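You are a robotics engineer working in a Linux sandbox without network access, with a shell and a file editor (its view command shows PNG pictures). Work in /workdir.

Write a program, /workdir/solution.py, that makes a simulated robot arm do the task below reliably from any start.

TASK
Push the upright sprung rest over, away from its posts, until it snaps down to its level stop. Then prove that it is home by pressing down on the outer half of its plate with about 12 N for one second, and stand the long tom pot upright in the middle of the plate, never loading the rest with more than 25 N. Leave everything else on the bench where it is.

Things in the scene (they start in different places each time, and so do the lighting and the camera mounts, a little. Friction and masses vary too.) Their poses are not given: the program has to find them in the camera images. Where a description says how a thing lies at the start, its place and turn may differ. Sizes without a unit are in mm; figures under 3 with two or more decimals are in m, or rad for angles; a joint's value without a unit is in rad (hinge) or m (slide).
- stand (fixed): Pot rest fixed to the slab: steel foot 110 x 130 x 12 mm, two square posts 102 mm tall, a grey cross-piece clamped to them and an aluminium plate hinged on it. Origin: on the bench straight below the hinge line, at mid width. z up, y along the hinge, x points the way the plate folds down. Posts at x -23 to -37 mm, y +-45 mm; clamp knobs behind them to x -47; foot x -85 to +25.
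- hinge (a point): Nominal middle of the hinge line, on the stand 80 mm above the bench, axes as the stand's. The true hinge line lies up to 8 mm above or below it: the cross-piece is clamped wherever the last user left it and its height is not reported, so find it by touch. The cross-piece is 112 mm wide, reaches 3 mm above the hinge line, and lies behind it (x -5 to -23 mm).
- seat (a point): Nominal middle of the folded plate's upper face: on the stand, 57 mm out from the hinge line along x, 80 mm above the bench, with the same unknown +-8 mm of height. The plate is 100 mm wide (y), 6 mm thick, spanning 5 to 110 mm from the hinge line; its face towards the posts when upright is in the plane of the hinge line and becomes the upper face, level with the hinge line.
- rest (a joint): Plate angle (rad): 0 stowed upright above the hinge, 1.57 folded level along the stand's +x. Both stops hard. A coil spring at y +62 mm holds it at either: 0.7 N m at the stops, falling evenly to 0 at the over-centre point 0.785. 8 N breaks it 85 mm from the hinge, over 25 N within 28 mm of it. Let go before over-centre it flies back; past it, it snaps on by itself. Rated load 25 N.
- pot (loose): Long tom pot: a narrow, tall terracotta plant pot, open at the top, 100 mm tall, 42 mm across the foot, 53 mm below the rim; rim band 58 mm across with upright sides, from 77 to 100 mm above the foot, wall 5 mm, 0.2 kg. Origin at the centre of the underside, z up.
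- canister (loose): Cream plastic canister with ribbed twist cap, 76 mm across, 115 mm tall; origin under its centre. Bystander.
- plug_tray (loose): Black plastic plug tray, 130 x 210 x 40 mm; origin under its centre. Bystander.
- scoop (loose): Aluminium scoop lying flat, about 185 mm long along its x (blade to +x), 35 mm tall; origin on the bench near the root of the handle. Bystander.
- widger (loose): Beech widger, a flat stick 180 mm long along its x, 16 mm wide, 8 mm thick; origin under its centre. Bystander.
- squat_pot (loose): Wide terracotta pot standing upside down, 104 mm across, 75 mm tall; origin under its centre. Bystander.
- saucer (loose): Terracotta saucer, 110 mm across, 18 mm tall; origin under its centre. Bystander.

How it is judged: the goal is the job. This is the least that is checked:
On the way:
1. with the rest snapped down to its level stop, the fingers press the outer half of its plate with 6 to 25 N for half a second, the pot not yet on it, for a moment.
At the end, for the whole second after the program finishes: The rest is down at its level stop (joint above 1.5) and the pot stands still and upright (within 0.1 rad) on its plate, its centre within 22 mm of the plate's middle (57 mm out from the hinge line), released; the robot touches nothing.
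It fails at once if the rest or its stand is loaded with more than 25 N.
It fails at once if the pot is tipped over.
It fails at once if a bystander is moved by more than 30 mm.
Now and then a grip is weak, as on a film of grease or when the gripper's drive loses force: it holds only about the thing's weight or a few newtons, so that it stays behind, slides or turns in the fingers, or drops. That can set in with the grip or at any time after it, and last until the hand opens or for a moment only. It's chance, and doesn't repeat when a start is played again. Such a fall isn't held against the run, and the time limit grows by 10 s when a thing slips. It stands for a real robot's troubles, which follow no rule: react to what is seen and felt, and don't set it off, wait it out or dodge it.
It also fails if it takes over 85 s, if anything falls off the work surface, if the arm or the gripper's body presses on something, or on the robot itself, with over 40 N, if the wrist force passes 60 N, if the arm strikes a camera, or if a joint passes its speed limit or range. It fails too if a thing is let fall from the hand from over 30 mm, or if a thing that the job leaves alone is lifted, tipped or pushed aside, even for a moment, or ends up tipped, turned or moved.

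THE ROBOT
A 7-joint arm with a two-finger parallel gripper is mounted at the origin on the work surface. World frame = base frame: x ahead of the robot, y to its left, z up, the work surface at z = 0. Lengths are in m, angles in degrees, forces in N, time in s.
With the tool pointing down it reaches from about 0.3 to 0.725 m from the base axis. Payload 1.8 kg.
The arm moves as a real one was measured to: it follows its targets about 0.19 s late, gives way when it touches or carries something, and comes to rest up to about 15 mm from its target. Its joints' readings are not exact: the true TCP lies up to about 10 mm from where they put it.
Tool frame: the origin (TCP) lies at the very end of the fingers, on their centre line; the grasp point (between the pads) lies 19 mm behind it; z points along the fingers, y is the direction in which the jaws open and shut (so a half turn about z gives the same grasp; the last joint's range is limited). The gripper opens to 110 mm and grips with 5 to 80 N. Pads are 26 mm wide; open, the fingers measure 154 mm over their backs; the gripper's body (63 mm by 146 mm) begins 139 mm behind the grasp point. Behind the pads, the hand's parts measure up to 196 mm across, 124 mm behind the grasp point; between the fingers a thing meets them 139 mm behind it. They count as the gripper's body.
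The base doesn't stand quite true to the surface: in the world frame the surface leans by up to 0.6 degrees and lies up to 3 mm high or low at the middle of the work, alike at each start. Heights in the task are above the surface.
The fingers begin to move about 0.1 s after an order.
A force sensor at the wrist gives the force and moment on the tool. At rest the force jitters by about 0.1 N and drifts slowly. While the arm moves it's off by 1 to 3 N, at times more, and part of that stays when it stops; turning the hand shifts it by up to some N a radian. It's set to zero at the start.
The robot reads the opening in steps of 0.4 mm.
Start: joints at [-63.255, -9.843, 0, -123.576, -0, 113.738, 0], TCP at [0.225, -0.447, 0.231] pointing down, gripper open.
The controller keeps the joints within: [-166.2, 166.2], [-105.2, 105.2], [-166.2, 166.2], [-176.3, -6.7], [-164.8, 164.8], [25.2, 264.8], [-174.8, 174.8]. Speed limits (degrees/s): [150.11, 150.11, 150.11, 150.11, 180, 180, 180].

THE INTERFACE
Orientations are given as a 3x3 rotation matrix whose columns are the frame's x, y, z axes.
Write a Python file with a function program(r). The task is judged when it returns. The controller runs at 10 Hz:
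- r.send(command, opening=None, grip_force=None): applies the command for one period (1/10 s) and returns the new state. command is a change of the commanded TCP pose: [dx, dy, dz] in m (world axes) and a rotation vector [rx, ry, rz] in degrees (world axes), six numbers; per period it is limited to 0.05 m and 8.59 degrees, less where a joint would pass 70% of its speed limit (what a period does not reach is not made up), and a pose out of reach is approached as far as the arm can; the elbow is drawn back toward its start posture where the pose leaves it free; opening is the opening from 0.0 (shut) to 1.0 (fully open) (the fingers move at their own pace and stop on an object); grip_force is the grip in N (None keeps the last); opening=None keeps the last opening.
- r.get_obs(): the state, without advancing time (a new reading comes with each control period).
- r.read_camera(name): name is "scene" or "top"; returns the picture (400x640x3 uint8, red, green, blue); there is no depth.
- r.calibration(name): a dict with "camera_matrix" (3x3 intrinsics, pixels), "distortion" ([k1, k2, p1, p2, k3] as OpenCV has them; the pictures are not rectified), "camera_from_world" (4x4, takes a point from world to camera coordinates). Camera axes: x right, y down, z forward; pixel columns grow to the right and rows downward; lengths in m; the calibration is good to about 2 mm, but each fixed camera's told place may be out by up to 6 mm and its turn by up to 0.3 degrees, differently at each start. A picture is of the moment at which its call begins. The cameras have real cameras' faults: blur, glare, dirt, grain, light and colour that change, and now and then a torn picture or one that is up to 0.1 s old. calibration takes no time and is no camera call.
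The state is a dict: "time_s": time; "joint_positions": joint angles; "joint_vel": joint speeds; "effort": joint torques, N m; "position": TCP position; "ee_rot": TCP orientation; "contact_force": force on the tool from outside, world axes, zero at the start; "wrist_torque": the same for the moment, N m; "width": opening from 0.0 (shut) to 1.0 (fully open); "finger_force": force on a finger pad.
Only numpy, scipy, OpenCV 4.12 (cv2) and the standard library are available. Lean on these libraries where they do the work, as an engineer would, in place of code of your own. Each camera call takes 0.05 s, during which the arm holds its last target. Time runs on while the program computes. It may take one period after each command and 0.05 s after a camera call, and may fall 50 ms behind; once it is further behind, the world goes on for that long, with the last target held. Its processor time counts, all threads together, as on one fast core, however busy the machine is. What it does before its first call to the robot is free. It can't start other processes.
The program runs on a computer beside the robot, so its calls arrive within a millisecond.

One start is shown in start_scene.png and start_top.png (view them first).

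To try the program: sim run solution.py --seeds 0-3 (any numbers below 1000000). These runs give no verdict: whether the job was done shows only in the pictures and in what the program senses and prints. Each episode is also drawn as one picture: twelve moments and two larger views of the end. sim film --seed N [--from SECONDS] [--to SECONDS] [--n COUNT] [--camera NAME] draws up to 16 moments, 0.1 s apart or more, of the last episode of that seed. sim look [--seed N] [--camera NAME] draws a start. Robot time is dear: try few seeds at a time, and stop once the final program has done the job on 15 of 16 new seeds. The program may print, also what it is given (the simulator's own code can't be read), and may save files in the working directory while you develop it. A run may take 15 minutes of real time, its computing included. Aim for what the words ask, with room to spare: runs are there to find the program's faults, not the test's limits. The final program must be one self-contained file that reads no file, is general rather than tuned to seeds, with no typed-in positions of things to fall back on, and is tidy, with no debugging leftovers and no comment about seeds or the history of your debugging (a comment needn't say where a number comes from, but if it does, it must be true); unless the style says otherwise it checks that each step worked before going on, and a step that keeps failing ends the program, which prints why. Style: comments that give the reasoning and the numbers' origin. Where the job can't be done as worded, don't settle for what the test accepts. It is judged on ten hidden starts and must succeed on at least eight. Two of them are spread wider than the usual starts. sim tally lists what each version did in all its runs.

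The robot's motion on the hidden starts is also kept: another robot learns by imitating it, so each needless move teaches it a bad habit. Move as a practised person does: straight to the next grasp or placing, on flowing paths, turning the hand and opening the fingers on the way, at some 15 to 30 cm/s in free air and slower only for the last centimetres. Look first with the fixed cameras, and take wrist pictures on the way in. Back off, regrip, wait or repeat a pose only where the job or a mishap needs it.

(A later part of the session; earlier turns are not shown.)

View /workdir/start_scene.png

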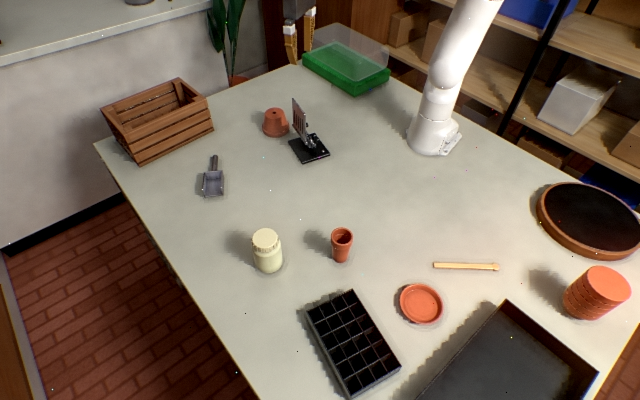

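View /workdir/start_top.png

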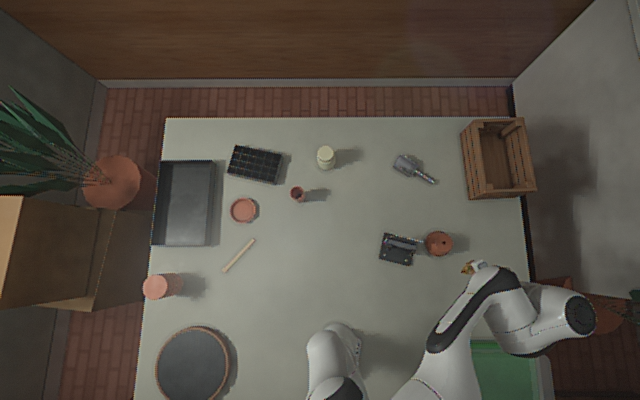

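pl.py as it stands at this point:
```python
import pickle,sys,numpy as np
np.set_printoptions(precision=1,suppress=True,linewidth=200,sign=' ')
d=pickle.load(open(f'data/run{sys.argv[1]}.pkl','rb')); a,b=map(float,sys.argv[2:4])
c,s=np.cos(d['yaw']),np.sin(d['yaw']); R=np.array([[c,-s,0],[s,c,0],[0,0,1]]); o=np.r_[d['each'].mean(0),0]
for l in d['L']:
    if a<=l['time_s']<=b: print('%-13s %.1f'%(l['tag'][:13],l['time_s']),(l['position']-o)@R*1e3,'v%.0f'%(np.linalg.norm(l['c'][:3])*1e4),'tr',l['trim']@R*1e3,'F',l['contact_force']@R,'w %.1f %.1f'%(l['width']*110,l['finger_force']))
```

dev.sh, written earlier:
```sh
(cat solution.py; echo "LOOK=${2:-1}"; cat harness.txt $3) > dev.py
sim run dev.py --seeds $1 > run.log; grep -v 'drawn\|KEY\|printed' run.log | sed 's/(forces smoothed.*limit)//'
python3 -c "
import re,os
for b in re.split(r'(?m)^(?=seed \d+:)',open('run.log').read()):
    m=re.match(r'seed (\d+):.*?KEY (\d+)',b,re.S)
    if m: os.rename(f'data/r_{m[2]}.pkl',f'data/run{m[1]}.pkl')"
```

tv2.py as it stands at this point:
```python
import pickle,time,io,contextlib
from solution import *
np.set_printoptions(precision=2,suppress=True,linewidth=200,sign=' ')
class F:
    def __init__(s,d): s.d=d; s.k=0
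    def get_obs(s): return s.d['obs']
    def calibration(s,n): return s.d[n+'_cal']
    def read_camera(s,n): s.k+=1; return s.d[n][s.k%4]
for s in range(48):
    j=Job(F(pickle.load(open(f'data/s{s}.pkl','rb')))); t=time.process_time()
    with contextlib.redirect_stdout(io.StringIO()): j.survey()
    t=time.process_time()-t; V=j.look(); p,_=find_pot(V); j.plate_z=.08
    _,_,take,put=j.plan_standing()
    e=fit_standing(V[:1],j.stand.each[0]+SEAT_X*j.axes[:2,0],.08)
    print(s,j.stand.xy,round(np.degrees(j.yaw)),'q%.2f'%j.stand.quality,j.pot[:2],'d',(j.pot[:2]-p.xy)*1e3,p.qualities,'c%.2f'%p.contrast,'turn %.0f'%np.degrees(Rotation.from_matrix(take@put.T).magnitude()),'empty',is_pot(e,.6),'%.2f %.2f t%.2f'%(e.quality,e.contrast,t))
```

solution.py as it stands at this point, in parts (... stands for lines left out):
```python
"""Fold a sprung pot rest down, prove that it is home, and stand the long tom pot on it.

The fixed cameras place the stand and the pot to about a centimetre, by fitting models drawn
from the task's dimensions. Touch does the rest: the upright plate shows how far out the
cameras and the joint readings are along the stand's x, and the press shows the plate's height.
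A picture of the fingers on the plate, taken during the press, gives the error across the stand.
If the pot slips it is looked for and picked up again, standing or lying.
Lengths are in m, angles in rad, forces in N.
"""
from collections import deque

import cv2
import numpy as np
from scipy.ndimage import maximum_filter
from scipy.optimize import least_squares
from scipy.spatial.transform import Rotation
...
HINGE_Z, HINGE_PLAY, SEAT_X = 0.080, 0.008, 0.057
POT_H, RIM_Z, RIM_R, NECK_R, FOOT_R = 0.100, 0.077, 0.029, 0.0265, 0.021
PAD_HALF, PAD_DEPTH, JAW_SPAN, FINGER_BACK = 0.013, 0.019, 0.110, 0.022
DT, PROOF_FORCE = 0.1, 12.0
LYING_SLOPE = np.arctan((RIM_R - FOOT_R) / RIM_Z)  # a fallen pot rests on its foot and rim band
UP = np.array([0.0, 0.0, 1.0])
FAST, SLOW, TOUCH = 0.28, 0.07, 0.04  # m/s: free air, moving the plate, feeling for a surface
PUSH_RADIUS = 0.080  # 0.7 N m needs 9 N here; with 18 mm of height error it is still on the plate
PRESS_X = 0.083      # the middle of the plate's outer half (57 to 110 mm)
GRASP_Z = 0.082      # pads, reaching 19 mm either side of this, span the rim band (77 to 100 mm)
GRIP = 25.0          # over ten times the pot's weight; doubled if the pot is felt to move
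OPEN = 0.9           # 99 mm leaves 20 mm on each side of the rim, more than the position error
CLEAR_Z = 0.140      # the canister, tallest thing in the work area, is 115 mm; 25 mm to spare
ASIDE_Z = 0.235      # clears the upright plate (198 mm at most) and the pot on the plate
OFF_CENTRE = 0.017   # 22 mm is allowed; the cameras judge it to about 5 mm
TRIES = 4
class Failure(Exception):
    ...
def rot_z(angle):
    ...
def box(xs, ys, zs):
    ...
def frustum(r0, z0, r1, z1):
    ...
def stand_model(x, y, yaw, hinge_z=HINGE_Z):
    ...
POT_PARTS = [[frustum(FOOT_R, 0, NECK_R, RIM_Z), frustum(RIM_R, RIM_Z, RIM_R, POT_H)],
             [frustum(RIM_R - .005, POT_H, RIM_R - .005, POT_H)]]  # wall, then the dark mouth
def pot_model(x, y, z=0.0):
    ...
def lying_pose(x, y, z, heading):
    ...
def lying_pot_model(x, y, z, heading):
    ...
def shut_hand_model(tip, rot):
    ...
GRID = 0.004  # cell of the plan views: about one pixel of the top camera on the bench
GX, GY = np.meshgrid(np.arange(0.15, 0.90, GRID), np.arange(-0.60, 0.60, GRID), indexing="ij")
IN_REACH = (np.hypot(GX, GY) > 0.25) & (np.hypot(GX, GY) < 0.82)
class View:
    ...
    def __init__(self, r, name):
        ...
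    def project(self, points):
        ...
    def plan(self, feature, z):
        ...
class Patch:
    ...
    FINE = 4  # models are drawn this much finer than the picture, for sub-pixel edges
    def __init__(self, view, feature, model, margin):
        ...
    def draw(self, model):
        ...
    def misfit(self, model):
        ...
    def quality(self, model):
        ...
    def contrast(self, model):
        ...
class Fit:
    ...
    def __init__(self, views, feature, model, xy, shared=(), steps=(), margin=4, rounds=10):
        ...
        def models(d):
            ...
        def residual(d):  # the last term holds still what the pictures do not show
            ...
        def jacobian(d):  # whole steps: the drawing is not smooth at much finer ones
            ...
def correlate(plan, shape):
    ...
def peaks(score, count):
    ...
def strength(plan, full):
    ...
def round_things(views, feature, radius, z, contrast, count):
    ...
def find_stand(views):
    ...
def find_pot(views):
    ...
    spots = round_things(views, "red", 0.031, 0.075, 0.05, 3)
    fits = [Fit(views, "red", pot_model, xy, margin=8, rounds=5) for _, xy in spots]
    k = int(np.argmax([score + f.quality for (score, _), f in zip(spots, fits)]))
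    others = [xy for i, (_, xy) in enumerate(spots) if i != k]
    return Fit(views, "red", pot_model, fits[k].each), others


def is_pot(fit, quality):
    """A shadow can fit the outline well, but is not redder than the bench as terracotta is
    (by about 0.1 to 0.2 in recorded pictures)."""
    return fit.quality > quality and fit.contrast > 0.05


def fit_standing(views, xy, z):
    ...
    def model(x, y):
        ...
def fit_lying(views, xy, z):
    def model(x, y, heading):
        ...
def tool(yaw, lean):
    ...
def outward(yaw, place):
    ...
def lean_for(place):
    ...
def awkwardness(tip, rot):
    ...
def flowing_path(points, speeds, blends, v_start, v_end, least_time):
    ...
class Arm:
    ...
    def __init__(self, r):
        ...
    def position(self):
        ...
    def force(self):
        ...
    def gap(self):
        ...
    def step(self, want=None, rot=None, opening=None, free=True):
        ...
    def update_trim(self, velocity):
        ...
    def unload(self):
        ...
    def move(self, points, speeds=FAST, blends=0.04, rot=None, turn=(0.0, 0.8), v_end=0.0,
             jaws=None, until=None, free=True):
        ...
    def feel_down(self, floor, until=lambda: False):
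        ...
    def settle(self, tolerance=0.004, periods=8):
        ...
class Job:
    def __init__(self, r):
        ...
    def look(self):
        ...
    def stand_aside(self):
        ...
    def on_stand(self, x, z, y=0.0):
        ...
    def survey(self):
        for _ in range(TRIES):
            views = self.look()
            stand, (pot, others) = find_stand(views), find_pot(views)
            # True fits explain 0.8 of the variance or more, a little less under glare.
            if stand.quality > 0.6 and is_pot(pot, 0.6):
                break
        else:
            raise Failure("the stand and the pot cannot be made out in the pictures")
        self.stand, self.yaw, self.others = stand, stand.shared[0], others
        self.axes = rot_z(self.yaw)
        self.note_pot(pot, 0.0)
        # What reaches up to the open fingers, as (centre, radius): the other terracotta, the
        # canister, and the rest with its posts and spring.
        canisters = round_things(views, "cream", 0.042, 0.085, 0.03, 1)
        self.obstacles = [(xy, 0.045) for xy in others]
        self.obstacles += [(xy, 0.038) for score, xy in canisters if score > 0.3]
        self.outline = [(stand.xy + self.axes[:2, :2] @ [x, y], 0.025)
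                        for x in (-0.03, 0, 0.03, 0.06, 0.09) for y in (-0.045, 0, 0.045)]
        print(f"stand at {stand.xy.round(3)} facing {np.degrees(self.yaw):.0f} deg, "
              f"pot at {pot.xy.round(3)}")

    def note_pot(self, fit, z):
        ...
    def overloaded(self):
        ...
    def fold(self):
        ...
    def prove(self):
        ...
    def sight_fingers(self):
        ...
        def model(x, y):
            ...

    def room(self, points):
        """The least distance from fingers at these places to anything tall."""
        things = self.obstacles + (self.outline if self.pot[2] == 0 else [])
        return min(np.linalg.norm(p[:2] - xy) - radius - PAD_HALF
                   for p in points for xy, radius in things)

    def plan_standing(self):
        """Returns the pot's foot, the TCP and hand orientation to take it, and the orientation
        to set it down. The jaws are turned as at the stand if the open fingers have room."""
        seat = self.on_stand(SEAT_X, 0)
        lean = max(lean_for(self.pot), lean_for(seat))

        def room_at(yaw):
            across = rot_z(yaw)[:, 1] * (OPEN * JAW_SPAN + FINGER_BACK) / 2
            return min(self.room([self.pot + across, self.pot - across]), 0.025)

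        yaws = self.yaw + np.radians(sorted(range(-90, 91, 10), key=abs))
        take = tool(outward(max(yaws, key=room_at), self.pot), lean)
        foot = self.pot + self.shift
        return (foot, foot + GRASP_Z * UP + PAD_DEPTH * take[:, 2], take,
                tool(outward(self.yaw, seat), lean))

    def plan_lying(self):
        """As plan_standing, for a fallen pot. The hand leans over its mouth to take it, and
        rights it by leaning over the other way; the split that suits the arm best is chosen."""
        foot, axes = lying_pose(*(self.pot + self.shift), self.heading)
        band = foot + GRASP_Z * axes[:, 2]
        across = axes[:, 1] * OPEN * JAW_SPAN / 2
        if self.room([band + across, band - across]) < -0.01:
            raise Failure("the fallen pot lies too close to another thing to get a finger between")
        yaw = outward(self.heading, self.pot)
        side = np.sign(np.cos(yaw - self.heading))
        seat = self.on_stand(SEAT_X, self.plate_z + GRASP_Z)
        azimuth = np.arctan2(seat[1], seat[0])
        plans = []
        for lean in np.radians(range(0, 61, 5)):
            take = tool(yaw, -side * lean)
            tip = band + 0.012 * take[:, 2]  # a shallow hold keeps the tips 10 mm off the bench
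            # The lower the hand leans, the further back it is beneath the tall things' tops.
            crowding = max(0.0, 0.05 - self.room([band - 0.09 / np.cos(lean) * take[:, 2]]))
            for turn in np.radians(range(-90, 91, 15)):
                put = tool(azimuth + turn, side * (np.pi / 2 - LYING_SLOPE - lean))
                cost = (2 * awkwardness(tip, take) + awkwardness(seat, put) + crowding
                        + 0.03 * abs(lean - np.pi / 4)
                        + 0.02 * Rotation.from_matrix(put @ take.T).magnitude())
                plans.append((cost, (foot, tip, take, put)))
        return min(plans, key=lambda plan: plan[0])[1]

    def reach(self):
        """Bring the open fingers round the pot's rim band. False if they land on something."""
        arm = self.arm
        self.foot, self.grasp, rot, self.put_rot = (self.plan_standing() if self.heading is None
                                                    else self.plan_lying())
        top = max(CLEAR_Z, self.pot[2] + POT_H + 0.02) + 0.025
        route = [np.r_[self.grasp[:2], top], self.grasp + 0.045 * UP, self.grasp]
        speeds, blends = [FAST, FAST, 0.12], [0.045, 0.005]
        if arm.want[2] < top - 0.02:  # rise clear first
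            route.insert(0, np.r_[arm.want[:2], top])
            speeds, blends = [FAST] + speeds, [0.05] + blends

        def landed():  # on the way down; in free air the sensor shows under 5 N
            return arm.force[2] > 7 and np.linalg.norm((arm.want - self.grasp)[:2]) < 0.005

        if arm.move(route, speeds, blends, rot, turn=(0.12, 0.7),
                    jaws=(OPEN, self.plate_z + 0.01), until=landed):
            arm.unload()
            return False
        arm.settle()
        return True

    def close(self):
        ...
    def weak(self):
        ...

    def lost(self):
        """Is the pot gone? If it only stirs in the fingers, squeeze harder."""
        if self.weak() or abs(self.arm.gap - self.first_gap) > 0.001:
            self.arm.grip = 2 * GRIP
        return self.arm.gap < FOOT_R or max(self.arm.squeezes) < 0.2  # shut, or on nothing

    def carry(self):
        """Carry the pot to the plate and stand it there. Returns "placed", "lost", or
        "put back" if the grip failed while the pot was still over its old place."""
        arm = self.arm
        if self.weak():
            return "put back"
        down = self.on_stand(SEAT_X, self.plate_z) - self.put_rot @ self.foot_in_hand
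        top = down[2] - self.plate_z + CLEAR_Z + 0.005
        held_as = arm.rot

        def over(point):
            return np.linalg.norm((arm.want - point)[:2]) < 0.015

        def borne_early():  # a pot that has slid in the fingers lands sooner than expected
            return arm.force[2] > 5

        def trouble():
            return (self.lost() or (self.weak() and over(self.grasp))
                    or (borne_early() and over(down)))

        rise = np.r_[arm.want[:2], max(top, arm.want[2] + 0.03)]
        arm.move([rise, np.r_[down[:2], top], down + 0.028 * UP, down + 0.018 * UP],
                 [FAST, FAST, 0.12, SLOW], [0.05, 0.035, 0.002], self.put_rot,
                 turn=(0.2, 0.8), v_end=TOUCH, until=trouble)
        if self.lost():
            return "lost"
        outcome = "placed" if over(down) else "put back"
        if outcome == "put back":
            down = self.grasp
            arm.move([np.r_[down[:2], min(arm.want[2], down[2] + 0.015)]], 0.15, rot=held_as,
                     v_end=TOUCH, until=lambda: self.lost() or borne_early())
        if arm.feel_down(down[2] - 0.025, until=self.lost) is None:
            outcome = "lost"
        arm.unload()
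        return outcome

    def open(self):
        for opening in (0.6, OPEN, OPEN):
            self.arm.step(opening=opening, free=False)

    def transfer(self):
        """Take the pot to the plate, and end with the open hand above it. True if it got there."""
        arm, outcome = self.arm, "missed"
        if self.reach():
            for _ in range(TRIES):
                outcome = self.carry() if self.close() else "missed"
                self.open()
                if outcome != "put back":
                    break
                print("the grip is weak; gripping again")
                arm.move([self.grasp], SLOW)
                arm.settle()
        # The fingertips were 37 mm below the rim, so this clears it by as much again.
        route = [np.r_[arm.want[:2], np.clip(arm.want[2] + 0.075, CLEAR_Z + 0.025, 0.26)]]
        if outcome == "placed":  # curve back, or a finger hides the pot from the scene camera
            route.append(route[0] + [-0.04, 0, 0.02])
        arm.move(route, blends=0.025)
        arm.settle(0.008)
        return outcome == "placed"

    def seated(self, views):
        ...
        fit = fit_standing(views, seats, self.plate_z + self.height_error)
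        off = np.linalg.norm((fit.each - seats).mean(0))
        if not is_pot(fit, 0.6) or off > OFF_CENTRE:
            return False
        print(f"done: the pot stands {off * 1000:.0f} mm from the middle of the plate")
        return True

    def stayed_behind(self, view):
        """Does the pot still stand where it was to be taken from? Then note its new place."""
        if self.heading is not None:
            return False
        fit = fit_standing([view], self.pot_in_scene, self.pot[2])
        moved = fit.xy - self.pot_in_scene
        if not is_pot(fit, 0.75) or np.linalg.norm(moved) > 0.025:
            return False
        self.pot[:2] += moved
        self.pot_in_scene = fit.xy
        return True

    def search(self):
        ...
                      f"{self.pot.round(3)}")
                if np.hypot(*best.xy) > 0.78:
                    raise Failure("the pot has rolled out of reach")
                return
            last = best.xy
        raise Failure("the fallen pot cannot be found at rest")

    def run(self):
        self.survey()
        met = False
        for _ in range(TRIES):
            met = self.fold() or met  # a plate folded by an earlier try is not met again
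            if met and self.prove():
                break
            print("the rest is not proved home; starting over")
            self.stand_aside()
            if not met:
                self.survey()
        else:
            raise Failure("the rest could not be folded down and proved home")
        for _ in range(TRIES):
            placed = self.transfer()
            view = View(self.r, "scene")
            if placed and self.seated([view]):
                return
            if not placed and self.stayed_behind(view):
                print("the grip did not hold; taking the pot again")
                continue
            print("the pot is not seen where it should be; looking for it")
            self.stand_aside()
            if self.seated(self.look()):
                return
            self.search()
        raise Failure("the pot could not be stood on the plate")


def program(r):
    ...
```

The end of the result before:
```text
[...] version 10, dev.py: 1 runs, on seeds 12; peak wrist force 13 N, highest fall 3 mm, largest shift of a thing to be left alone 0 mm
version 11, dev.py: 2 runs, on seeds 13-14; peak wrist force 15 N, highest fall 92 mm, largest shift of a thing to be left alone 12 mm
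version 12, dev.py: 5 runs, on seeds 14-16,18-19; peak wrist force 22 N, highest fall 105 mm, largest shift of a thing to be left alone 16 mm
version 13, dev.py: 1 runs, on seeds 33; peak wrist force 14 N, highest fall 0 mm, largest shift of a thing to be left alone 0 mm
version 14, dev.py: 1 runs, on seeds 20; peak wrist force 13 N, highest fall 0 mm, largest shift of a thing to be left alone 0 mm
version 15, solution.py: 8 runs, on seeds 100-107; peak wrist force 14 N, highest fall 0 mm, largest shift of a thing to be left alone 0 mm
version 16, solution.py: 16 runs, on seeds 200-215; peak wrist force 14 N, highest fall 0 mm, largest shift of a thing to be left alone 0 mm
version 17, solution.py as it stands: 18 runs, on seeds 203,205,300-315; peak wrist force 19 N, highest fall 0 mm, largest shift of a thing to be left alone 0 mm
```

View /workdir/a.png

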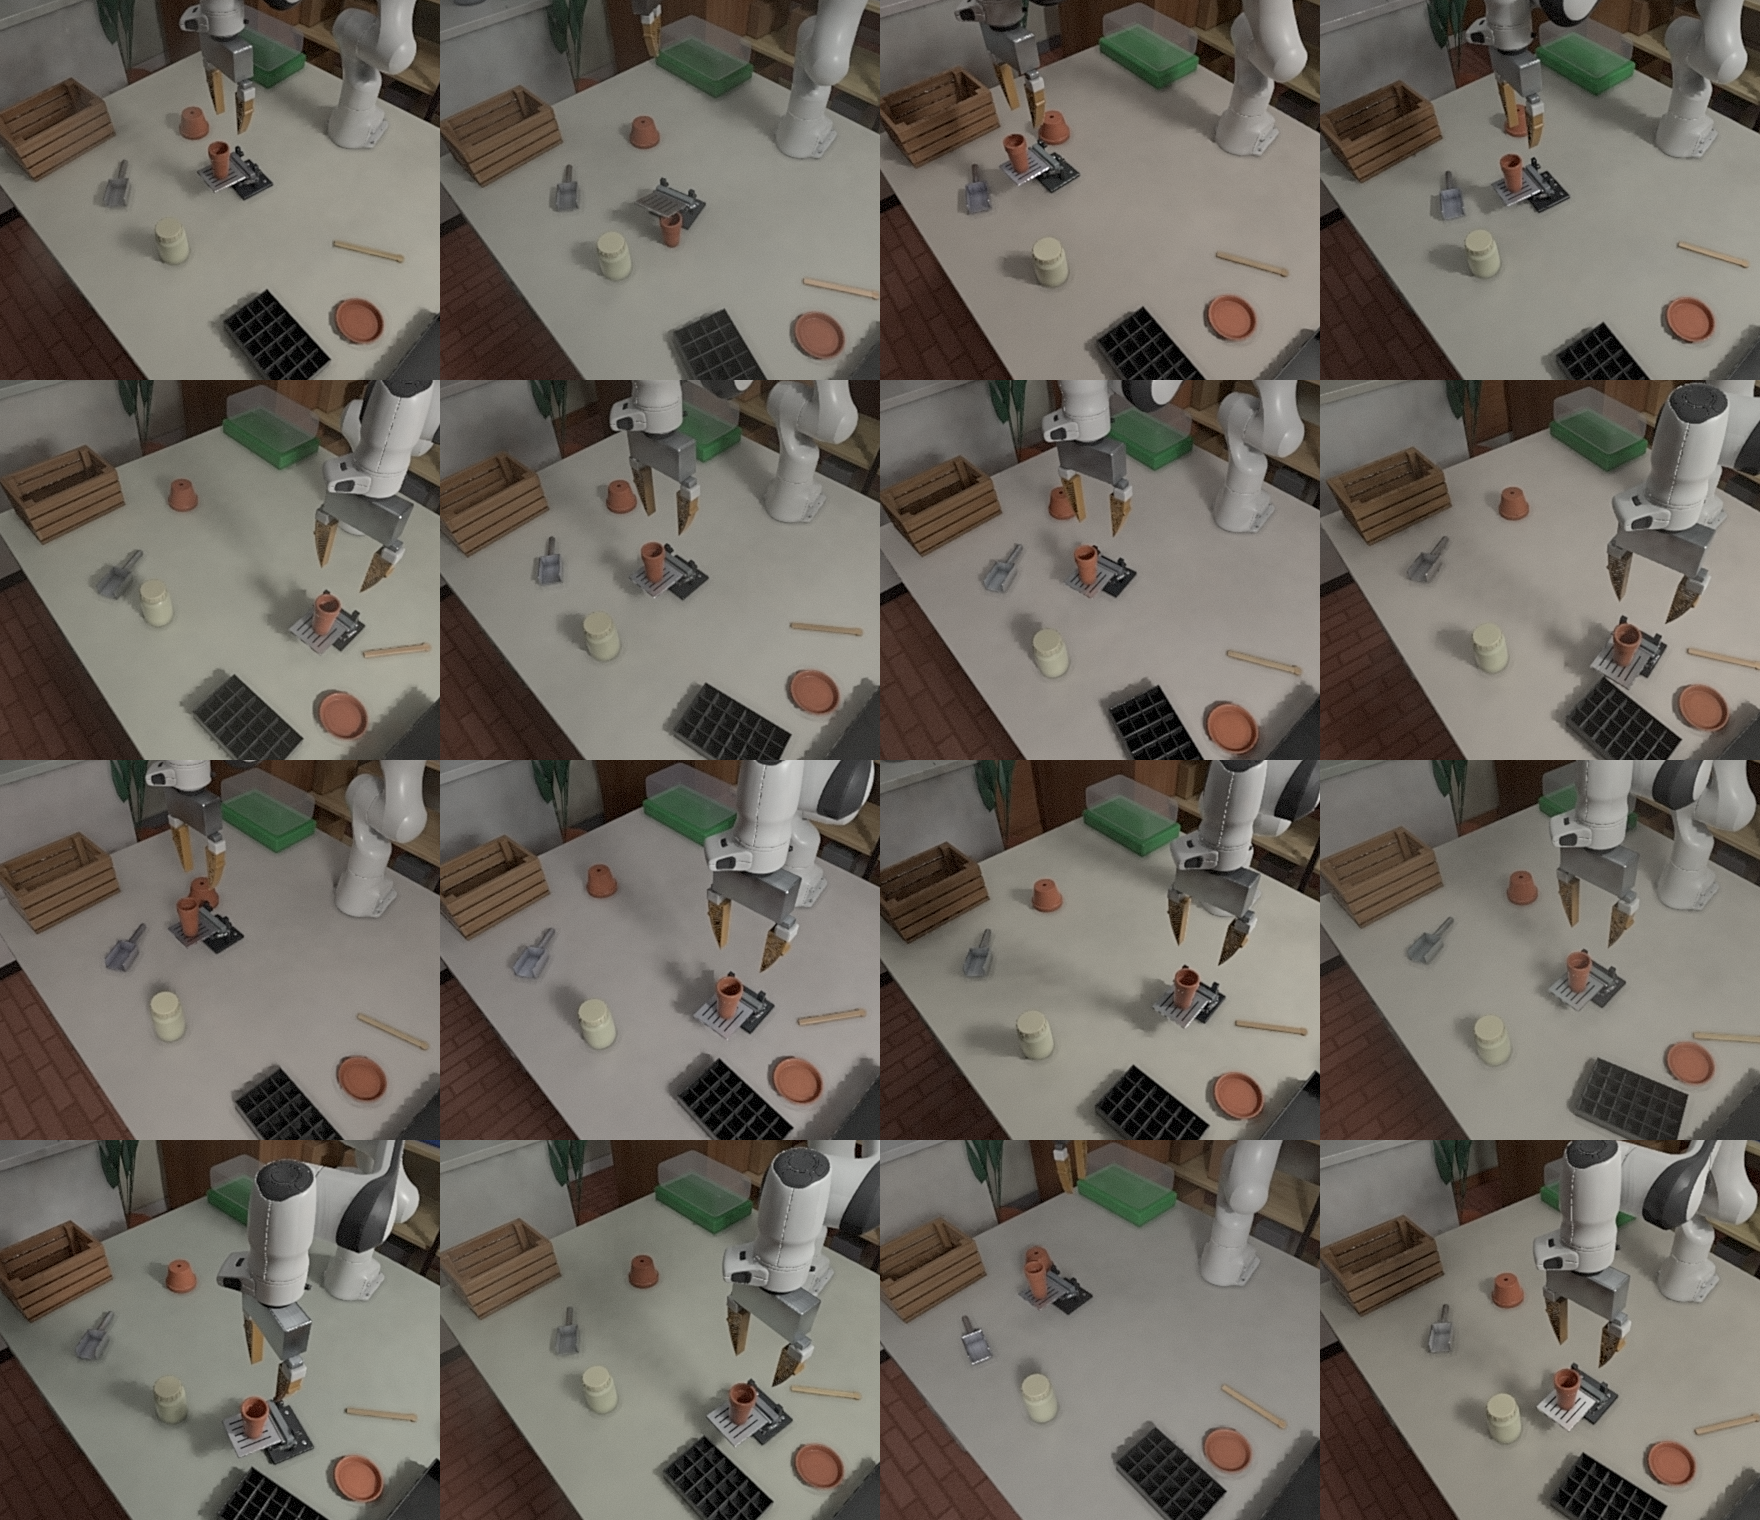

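```bash
cd /workdir; cp solution.py v17.py; python3 - <<'E'
s=open('solution.py').read()
def rep(a,b):
    global s
    assert s.count(a)==1,a
    s=s.replace(a,b)
rep('''If the pot slips it is looked for''','''A pot that stands in the plate's swing is first moved to bare bench beside the stand.
If the pot slips it is looked for''')
rep('''def is_pot(''','''def clutter(views):
    """Plan of how much the 100 mm square round each place differs from bare bench."""
    total = 0
    for view in views:
        for feature, gain in (("light", 40), ("red", 200), ("yellow", 200)):  # to 8-bit levels
            plan = view.plan(feature, 0.0)
            plan = np.clip(128 + gain * (plan - np.median(plan)), 0, 255).astype(np.uint8)
            # A median over 240 mm follows the lighting but not the things.
            total = total + cv2.absdiff(plan, cv2.medianBlur(plan, 61)).astype(np.float32)
    return cv2.blur(total, (25, 25))


def is_pot(''')
rep('''is felt

''','''is felt
        self.plate_z, self.folded = HINGE_Z, False

''')
rep('''        self.outline = [(stand.xy + self.axes[:2, :2] @ [x, y], 0.025)
                        for x in (-0.03, 0, 0.03, 0.06, 0.09) for y in (-0.045, 0, 0.045)]
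''','''        self.first_views = views
''')
rep('''        # What reaches up to the open fingers, as (centre, radius): the other terracotta, the
        # canister, and the rest with its posts and spring.
''','''        # Loose things that reach up to the open fingers, as (centre, radius).
''')
rep('''        things = self.obstacles + (self.outline if self.pot[2] == 0 else [])
''','''        things = list(self.obstacles)
        if self.pot[2] == 0:  # on the bench the rest counts too: posts, spring and level plate
            things += [(self.stand.xy + self.axes[:2, :2] @ [x, y], 0.025)
                       for x in ((-0.03, 0, 0.03, 0.06, 0.09) if self.folded else (-0.03, -0.01))
                       for y in (-0.045, 0, 0.045)]
''')
rep('''    def plan_standing(self):
        """Returns the pot's foot, the TCP and hand orientation to take it, and the orientation
        to set it down. The jaws are turned as at the stand if the open fingers have room."""
        seat = self.on_stand(SEAT_X, 0)
        lean = max(lean_for(self.pot), lean_for(seat))
''','''    def plan_standing(self, goal):
        """Returns the pot's foot, the TCP and hand orientation to take it, and the orientation
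        to set it down. The jaws are turned as at the stand if the open fingers have room."""
        lean = max(lean_for(self.pot), lean_for(goal))
''')
rep("tool(outward(self.yaw, seat), lean))","tool(outward(self.yaw, goal), lean))")
rep("def plan_lying(self):","def plan_lying(self, goal):")
rep('''        seat = self.on_stand(SEAT_X, self.plate_z + GRASP_Z)
        azimuth = np.arctan2(seat[1], seat[0])
''','''        azimuth = np.arctan2(goal[1], goal[0])
''')
rep('''awkwardness(seat, put) + crowding
                        + 0.03''','''awkwardness(goal + GRASP_Z * UP, put)
                        + crowding + 0.03''')
rep('''    def reach(self):''','''    def travel_z(self):
        """The height at which the empty hand's fingertips clear the bench's things."""
        return CLEAR_Z + 0.025 if self.folded else ASIDE_Z

    def reach(self, goal):''')
rep('''        self.foot, self.grasp, rot, self.put_rot = (self.plan_standing() if self.heading is None
                                                    else self.plan_lying())
        top = max(CLEAR_Z, self.pot[2] + POT_H + 0.02) + 0.025
''','''        plan = self.plan_standing if self.heading is None else self.plan_lying
        self.foot, self.grasp, rot, self.put_rot = plan(goal)
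        top = max(self.travel_z(), self.pot[2] + POT_H + 0.045)
''')
rep('''        speeds, blends = [FAST, FAST, 0.12], [0.045, 0.005]
''','''        # The corner is cut less when the upright plate may be just short of it.
        speeds, blends = [FAST, FAST, 0.12], [0.045 if self.folded else 0.03, 0.005]
''')
rep('''    def carry(self):
        """Carry the pot to the plate and stand it there. Returns "placed", "lost", or''','''    def carry(self, goal):
        """Carry the pot to `goal` and stand it there. Returns "placed", "lost", or''')
rep('''        down = self.on_stand(SEAT_X, self.plate_z) - self.put_rot @ self.foot_in_hand
        top = down[2] - self.plate_z + CLEAR_Z + 0.005
''','''        down = goal - self.put_rot @ self.foot_in_hand
        top = down[2] - goal[2] + CLEAR_Z + 0.005
''')
rep('''down + 0.028 * UP, down + 0.018 * UP],
                 [FAST, FAST, 0.12, SLOW], [0.05, 0.035, 0.002]''','''down + 0.028 * UP, down + 0.018 * UP],
                 [FAST, FAST, 0.12, SLOW], [0.05, 0.035, 0.002]''')
rep('''    def transfer(self):
        """Take the pot to the plate, and end with the open hand above it. True if it got there."""''','''    def transfer(self, goal):
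        """Take the pot to `goal`, and end with the open hand above it. True if it got there."""''')
rep("if self.reach():","if self.reach(goal):")
rep("self.carry() if","self.carry(goal) if")
rep("np.clip(arm.want[2] + 0.075, CLEAR_Z + 0.025, 0.26)","np.clip(arm.want[2] + 0.075, self.travel_z(), 0.26)")
rep('''    def stayed_behind(self, view):
        """Does the pot still stand where it was to be taken from? Then note its new place."""''','''    def pot_in_place(self, view):
        """Does the pot stand about where it is thought to? Then note just where."""''')
rep("self.stayed_behind(view)","self.pot_in_place(view)")
rep('''    def run(self):
        self.survey()
        met = False
''','''    def gap_to_plate(self, xy):
        """How far the rim of a pot at `xy` is from the strip that the plate sweeps."""
        local = (xy - self.stand.xy) @ self.axes[:2, :2]
        return np.linalg.norm(local - np.clip(local, [0, -0.05], [0.11, 0.05]), axis=-1) - RIM_R

    def parking_place(self):
        """Bare bench near the pot, in easy reach, clear of the swing by a finger's room, and on
        the near side of the upright plate for the pot, so that it need not be lifted over it."""
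        xy, radius = np.dstack([GX, GY]), np.hypot(GX, GY)
        allowed = ((self.gap_to_plate(xy) > 0.06) & (radius > 0.38) & (radius < 0.72)
                   & ((xy - self.stand.xy) @ self.axes[:2, 0] > 0.045))
        # 100 mm further to carry weighs as much as 3 levels of clutter: a faint shadow's worth.
        cost = clutter(self.first_views) + 30 * np.linalg.norm(xy - self.pot[:2], axis=-1)
        if not allowed.any():
            raise Failure("the pot is in the plate's way and there is nowhere to move it")
        return np.r_[xy[allowed][cost[allowed].argmin()], 0]

    def clear_swing(self):
        """The pot is taller than the level plate is high, so it would stop the plate short."""
        for _ in range(TRIES):
            if self.gap_to_plate(self.pot[:2]) > 0.010:  # they are placed to some 3 mm, relatively
                return
            print("the pot is in the plate's way; moving it aside")
            place = self.parking_place()
            if self.transfer(place + self.shift):
                self.pot, self.heading = place, None
                self.pot_in_scene = place[:2] + self.stand.each[0] - self.stand.xy
            if not self.pot_in_place(View(self.r, "scene")):
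                self.stand_aside()
                self.search()
        raise Failure("the pot could not be moved out of the plate's way")

    def run(self):
        self.survey()
        self.clear_swing()
''')
rep('''            met = self.fold() or met  # a plate folded by an earlier try is not met again
            if met and self.prove():''','''            self.folded |= self.fold()  # a plate folded by an earlier try is not met again
            if self.folded and self.prove():''')
rep("if not met:","if not self.folded:")
rep("placed = self.transfer()","placed = self.transfer(self.on_stand(SEAT_X, self.plate_z))")
rep('''on
        the near side of the upright plate for the pot, so that it need not be lifted over it."""''','''in
        front of the upright plate, so that the pot need not be lifted over it."""''')
open('solution.py','w').write(s)
E
awk 'length>100' solution.py
cat > tp.py <<'E'
exec(open('tv2.py').read().split('for s in')[0])
T=[]
for s in range(24):
    d=pickle.load(open(f'data/s{s}.pkl','rb')); j=Job(F(d))
    with contextlib.redirect_stdout(io.StringIO()): j.survey()
    im=d['top'][0][...,::-1].copy(); v=j.first_views[1]
    for y in(-.04,.04):
        j.pot=j.on_stand(.07,0,y); p=j.parking_place(); cv2.circle(im,tuple(v.project(p).astype(int).tolist()),7,(0,255,0),1)
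    T.append(im[110:310,190:490])
cv2.imwrite('a.png',np.vstack([np.hstack(T[i:i+6]) for i in range(0,24,6)]))
E
python3 tp.py; bash dev.sh 301 0; cp pics/$(ls -t pics | grep _301.png| head -1) b.png; python3 pl.py 301 2 10.5 | cut -c1-130
```

View /workdir/a.png

View /workdir/b.png

```text
seed 301: ran (24.84 s, 0.99 s of it while the program computed)
  peaks : {'wrist_N': 12.51, 'joint_speed': 0.51}
    stand at [ 0.514 -0.056] facing 17 deg, pot at [0.574 0.01 ]
    the pot is in the plate's way; moving it aside
    plate met -3 mm from where it was seen
    fingers seen +8 mm across from where they were sent
    pressed with 11.6 N for 1 s, plate at 80 mm
    done: the pot stands 4 mm from the middle of the plate
    T 23.3917
1 run
move/reach    2.1 [-297.3 -228.9  229.9] v270 tr [-1.8  4.3  1.3] F [-1.6 -0.9  0.3] w 98.8 0.0
move/reach    2.2 [-273.5 -211.8  230.9] v268 tr [-2.3  3.7  1.3] F [-0.3 -0.8  0.6] w 98.8 0.0
move/reach    2.3 [-251.2 -195.1  231.6] v269 tr [-2.6  3.   1.2] F [-0.3 -0.9 -0.1] w 98.8 0.0
move/reach    2.4 [-229.3 -178.8  231.9] v271 tr [-2.6  2.3  1.2] F [-0.  -0.5  1.9] w 98.8 0.0
move/reach    2.5 [-207.4 -162.5  232. ] v273 tr [-2.4  1.7  1.2] F [ 0.8  0.4  1.2] w 98.8 0.0
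move/reach    2.6 [-186.  -146.   231.8] v275 tr [-2.2  1.1  1.2] F [ 1.1 -0.7  1. ] w 98.8 0.0
move/reach    2.7 [-165.8 -128.4  231.3] v276 tr [-1.7  0.5  1.3] F [ 0.6 -0.4  1.2] w 98.8 0.0
move/reach    2.8 [-146.5 -110.4  231.3] v278 tr [-0.9 -0.2  1.5] F [ 0.7 -0.1  3.7] w 98.8 0.0
move/reach    2.9 [-126.3  -93.3  232.3] v280 tr [ 0.2 -1.   1.6] F [-0.6 -0.1  2.6] w 98.8 0.0
move/reach    3.0 [-104.7  -76.9  233.7] v281 tr [ 1.4 -1.6  1.6] F [-0.5 -0.5  1. ] w 98.8 0.0
move/reach    3.1 [-81.9 -60.6 234.8] v281 tr [ 2.4 -2.1  1.4] F [-0.6  1.3 -0.8] w 98.8 0.0
move/reach    3.2 [-58.5 -44.1 235.3] v280 tr [ 3.3 -2.6  1.2] F [-1.5 -1.5 -1.8] w 98.8 0.0
move/reach    3.3 [-34.6 -27.  235.4] v279 tr [ 4.  -3.   1.1] F [ 0.4 -1.  -0.5] w 98.8 0.0
move/reach    3.4 [-10.9 -10.4 235.4] v274 tr [ 4.6 -3.5  1. ] F [-1.1 -0.5  1.2] w 98.8 0.0
move/reach    3.5 [  12.4    4.9  235.3] v237 tr [ 5.  -3.9  1. ] F [ 1.3  1.1  1.3] w 98.8 0.0
move/reach    3.6 [  34.9   19.3  235.1] v204 tr [ 6.2 -4.4  1. ] F [ 0.9  0.5  1.5] w 98.8 0.0
move/reach    3.7 [  54.6   32.   233.2] v196 tr [ 6.5 -4.4  1. ] F [ 2.5 -0.7  2.6] w 98.8 0.0
move/reach    3.8 [  66.9   41.6  225.8] v214 tr [ 4.9 -3.9  1.3] F [ 1.1  1.1  2.6] w 98.8 0.0
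move/reach    3.9 [  73.5   46.5  210.8] v266 tr [ 4.8 -3.7  1.6] F [ 0.3  1.3  0.5] w 98.8 0.0
move/reach    4.0 [  77.6   46.6  190. ] v272 tr [ 4.7 -3.8  1.3] F [ 0.5  0.6  1.7] w 98.8 0.0
move/reach    4.1 [  79.2   44.5  164.2] v213 tr [ 3.9 -3.8  1.2] F [ 1.2 -1.   0.2] w 98.8 0.0
move/reach    4.2 [  78.4   43.   137. ] v153 tr [ 2.2 -3.7  0.4] F [ 1.5 -1.   0. ] w 98.8 0.0
move/reach    4.3 [  76.6   43.   113.3] v120 tr [ 1.8 -3.1  0.3] F [ 0.1 -0.6 -1.5] w 98.8 0.0
move/reach    4.4 [ 75.1  43.7  95.8] v109 tr [ 2.1 -2.9  1.2] F [-0.2  0.9 -0.7] w 98.8 0.0
move/reach    4.5 [ 74.6  44.6  83.9] v84 tr [ 2.5 -3.   2.8] F [ 0.9 -0.   0.1] w 98.8 0.0
move/reach    4.6 [ 74.9  45.1  75.4] v28 tr [ 1.8 -3.1  3.5] F [ 0.8 -0.4 -0.1] w 98.8 0.0
settle/reach  4.7 [ 75.   45.4  69.5] v11 tr [ 1.1 -3.3  2.6] F [ 0.2 -0.  -0.8] w 98.8 0.0
settle/reach  4.8 [ 74.8  45.1  66.4] v18 tr [ 0.5 -3.4  0.9] F [ 0.1 -0.5 -0.1] w 98.8 0.0
close/transfe 4.9 [ 74.5  44.2  65.3] v0 tr [ 0.5 -3.4  0.9] F [ 0.4  0.1  0. ] w 98.8 0.0
close/transfe 5.0 [ 74.4  43.4  64.8] v0 tr [ 0.5 -3.4  0.9] F [ 0.1  0.2  0. ] w 83.0 0.0
close/transfe 5.1 [ 74.4  42.9  64.6] v0 tr [ 0.5 -3.4  0.9] F [ 0.1  0.   0.1] w 65.3 0.0
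close/transfe 5.2 [ 74.5  42.4  64.4] v0 tr [ 0.5 -3.4  0.9] F [ 0.2  0.4  1.2] w 53.2 25.0
move/carry    5.3 [ 74.8  42.5  64.5] v64 tr [-3.9 -0.9  1.2] F [-0.3  0.1  3.1] w 53.2 25.0
move/carry    5.4 [ 74.9  42.7  64.6] v97 tr [-6.6  0.1  1. ] F [ 0.2  0.   0.4] w 53.2 25.0
move/carry    5.5 [ 74.2  42.9  65.1] v165 tr [-7.9  0.2  1.1] F [-0.  -0.2 -3.4] w 53.2 25.0
move/carry    5.6 [ 74.1  42.1  69. ] v233 tr [-8.4  0.5  1.6] F [ 0.3  0.8 -4.2] w 53.2 25.0
move/carry    5.7 [ 72.2  41.2  80.3] v281 tr [-8.6  0.8  2.7] F [ 0.8  0.3 -4.4] w 53.2 25.0
move/carry    5.8 [  70.1   40.5  101.1] v273 tr [-8.4  1.1  4. ] F [ 0.  -1.7 -4.9] w 53.2 25.0
move/carry    5.9 [  69.8   40.1  129.8] v253 tr [-8.6  1.6  5.1] F [ 1.8  0.5 -3.1] w 53.2 25.0
move/carry    6.0 [  70.    42.1  160.7] v246 tr [-8.8  2.   5.7] F [ 0.5 -1.2 -2. ] w 53.2 25.0
move/carry    6.1 [  69.5   50.8  187.4] v236 tr [-7.4  1.5  5.5] F [ 0.5 -1.9  0.8] w 53.2 25.0
move/carry    6.2 [  68.4   67.9  204.7] v213 tr [-5.7  0.8  5.3] F [-0.3 -0.7 -0.5] w 53.2 25.0
move/carry    6.3 [  68.8   90.9  212.3] v203 tr [-2.6  0.5  5. ] F [ 1.3  0.6 -0.7] w 53.2 25.0
move/carry    6.4 [  67.8  114.9  209.7] v193 tr [ 1.1  0.1  4.4] F [ 0.8  2.6  0.1] w 53.2 25.0
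move/carry    6.5 [  64.7  133.2  198.7] v133 tr [ 2.7 -0.1  4. ] F [-0.1  2.7 -3. ] w 53.2 25.0
move/carry    6.6 [  62.5  141.8  183.3] v118 tr [ 3.8 -0.5  3.9] F [-0.2  1.8 -3.7] w 53.2 25.0
move/carry    6.7 [  61.4  143.   167.5] v129 tr [ 4.7 -1.8  2.7] F [ 0.5  0.3 -3. ] w 53.2 25.0
move/carry    6.8 [  61.6  140.7  153.2] v109 tr [ 5.5 -2.7  3.4] F [ 0.2 -1.1 -3.2] w 53.2 25.0
move/carry    6.9 [  62.4  138.   140.5] v105 tr [ 5.7 -2.2  4.5] F [-0.5 -0.1 -2.9] w 53.2 25.0
move/carry    7.0 [  63.2  136.8  129.3] v108 tr [ 5.7 -1.2  5.3] F [ 0.2  0.  -3.8] w 53.2 25.0
move/carry    7.1 [  63.9  137.5  118.9] v113 tr [ 5.5 -0.5  5.6] F [ 1.   0.2 -3.6] w 53.2 25.0
move/carry    7.2 [  64.2  139.2  108.7] v88 tr [ 5.  -0.4  5.5] F [ 0.2 -0.1 -2.9] w 53.2 25.0
move/carry    7.3 [  64.   141.    98.6] v65 tr [ 4.5 -0.9  5.1] F [ 0.7  1.  -3.3] w 53.2 25.0
feel_down/car 7.4 [  63.3  141.9   89.6] v47 tr [ 4.  -1.6  4.4] F [-0.4  0.2 -2.8] w 53.2 25.0
feel_down/car 7.5 [  62.7  141.8   82.7] v41 tr [ 4.  -2.3  4.3] F [ 0.5 -0.3 -3.4] w 53.2 25.0
feel_down/car 7.6 [  62.4  141.    77.8] v38 tr [ 4.2 -2.6  4.6] F [ 0.6 -0.3 -2.7] w 53.2 25.0
feel_down/car 7.7 [  62.5  140.2   74.2] v36 tr [ 4.4 -2.6  4.9] F [ 0.3 -0.5 -2.3] w 53.2 25.0
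feel_down/car 7.8 [  62.8  139.7   71.1] v41 tr [ 4.5 -2.5  4.8] F [ 0.5 -0.6 -2.6] w 53.2 25.0
feel_down/car 7.9 [  63.2  139.6   68. ] v44 tr [ 4.5 -2.5  4.4] F [ 0.3 -0.4 -2.6] w 53.2 25.0
feel_down/car 8.0 [  63.3  139.9   64.2] v45 tr [ 4.4 -2.5  4. ] F [ 0.9 -0.6 -2.5] w 53.2 25.0
feel_down/car 8.1 [  64.4  139.2   63.9] v44 tr [ 4.4 -2.7  3.6] F [-1.   0.5  4.2] w 53.2 25.0
feel_down/car 8.2 [  64.6  139.3   63.9] v0 tr [ 4.4 -2.7  3.6] F [-1.9  0.1  6.1] w 53.2 25.0
open/transfer 8.3 [  64.7  139.3   63.9] v135 tr [ 4.4 -2.7  3.6] F [-2.   0.2  7.4] w 53.2 25.0
open/transfer 8.4 [  64.9  139.3   63.9] v0 tr [ 4.4 -2.7  3.6] F [ 0.4 -0.2  0.2] w 64.1 0.0
open/transfer 8.5 [  64.9  139.2   63.9] v0 tr [ 4.4 -2.7  3.6] F [ 0.2 -0.2  0. ] w 89.4 0.0
move/transfer 8.6 [  64.9  139.1   63.8] v78 tr [-1.4 -1.8  4.2] F [ 0.3 -0.3  0. ] w 97.7 0.0
move/transfer 8.7 [  65.1  138.9   64.3] v94 tr [-4.2 -1.3  4.2] F [ 0.  -0.3 -0.4] w 98.8 0.0
move/transfer 8.8 [  66.6  138.6   67.6] v166 tr [-5.7 -1.2  4.1] F [ 0.8 -0.3 -0.8] w 98.8 0.0
move/transfer 8.9 [  67.   138.1   75.4] v236 tr [-6.7 -1.   4.3] F [ 1.6 -1.  -2.5] w 98.8 0.0
move/transfer 9.0 [  64.9  137.5   90. ] v275 tr [-7.2 -0.8  4.6] F [ 1.8 -0.8 -1.5] w 98.8 0.0
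move/transfer 9.1 [  63.5  136.7  112.8] v278 tr [-7.1 -0.6  5.1] F [ 0.1  1.7 -1.6] w 98.8 0.0
move/transfer 9.2 [  63.2  135.7  141.7] v275 tr [-6.9 -0.4  5.4] F [ 0.5  0.6 -1. ] w 98.8 0.0
move/transfer 9.3 [  63.   135.1  172.9] v234 tr [-7.3  0.   5.4] F [ 0.8  1.9  1.1] w 98.8 0.0
move/transfer 9.4 [  61.8  134.9  202.3] v234 tr [-10.6   0.8   4.9] F [ 2.2 -0.4 -0.2] w 98.8 0.0
move/transfer 9.5 [  56.8  135.8  226.3] v184 tr [-12.7   1.3   4.4] F [ 1.  -0.5  1.3] w 98.8 0.0
move/transfer 9.6 [  46.8  138.8  243.2] v82 tr [-10.6   2.6   3.1] F [-0.  -0.2  0. ] w 98.8 0.0
move/transfer 9.7 [  36.9  142.9  254.2] v22 tr [-8.5  3.2  3. ] F [-0.5 -0.8  0.9] w 98.8 0.0
settle/transf 9.8 [  30.   146.6  259.4] v18 tr [-7.8  3.8  1.5] F [-0.1  0.1 -0.4] w 98.8 0.0
move/fold     10.0 [  23.2  149.6  256.8] v42 tr [-5.1  3.6  0.4] F [ 0.5 -0.6 -0.4] w 98.8 0.0
move/fold     10.1 [  21.8  148.4  255.3] v84 tr [-2.6  3.1  1.3] F [ 0.5  0.1 -0.8] w 73.2 0.0
move/fold     10.2 [  20.5  144.9  254.3] v167 tr [-2.5  3.2  1.8] F [ 0.6  0.6 -0.2] w 33.2 0.0
move/fold     10.3 [  17.7  137.8  252.8] v234 tr [-2.2  3.4  1.9] F [ 1.3  1.2  0.8] w 4.9 0.0
move/fold     10.4 [  10.8  125.5  250.5] v272 tr [-2.   3.6  2. ] F [ 0.6  1.9 -0.4] w 0.8 0.0
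```

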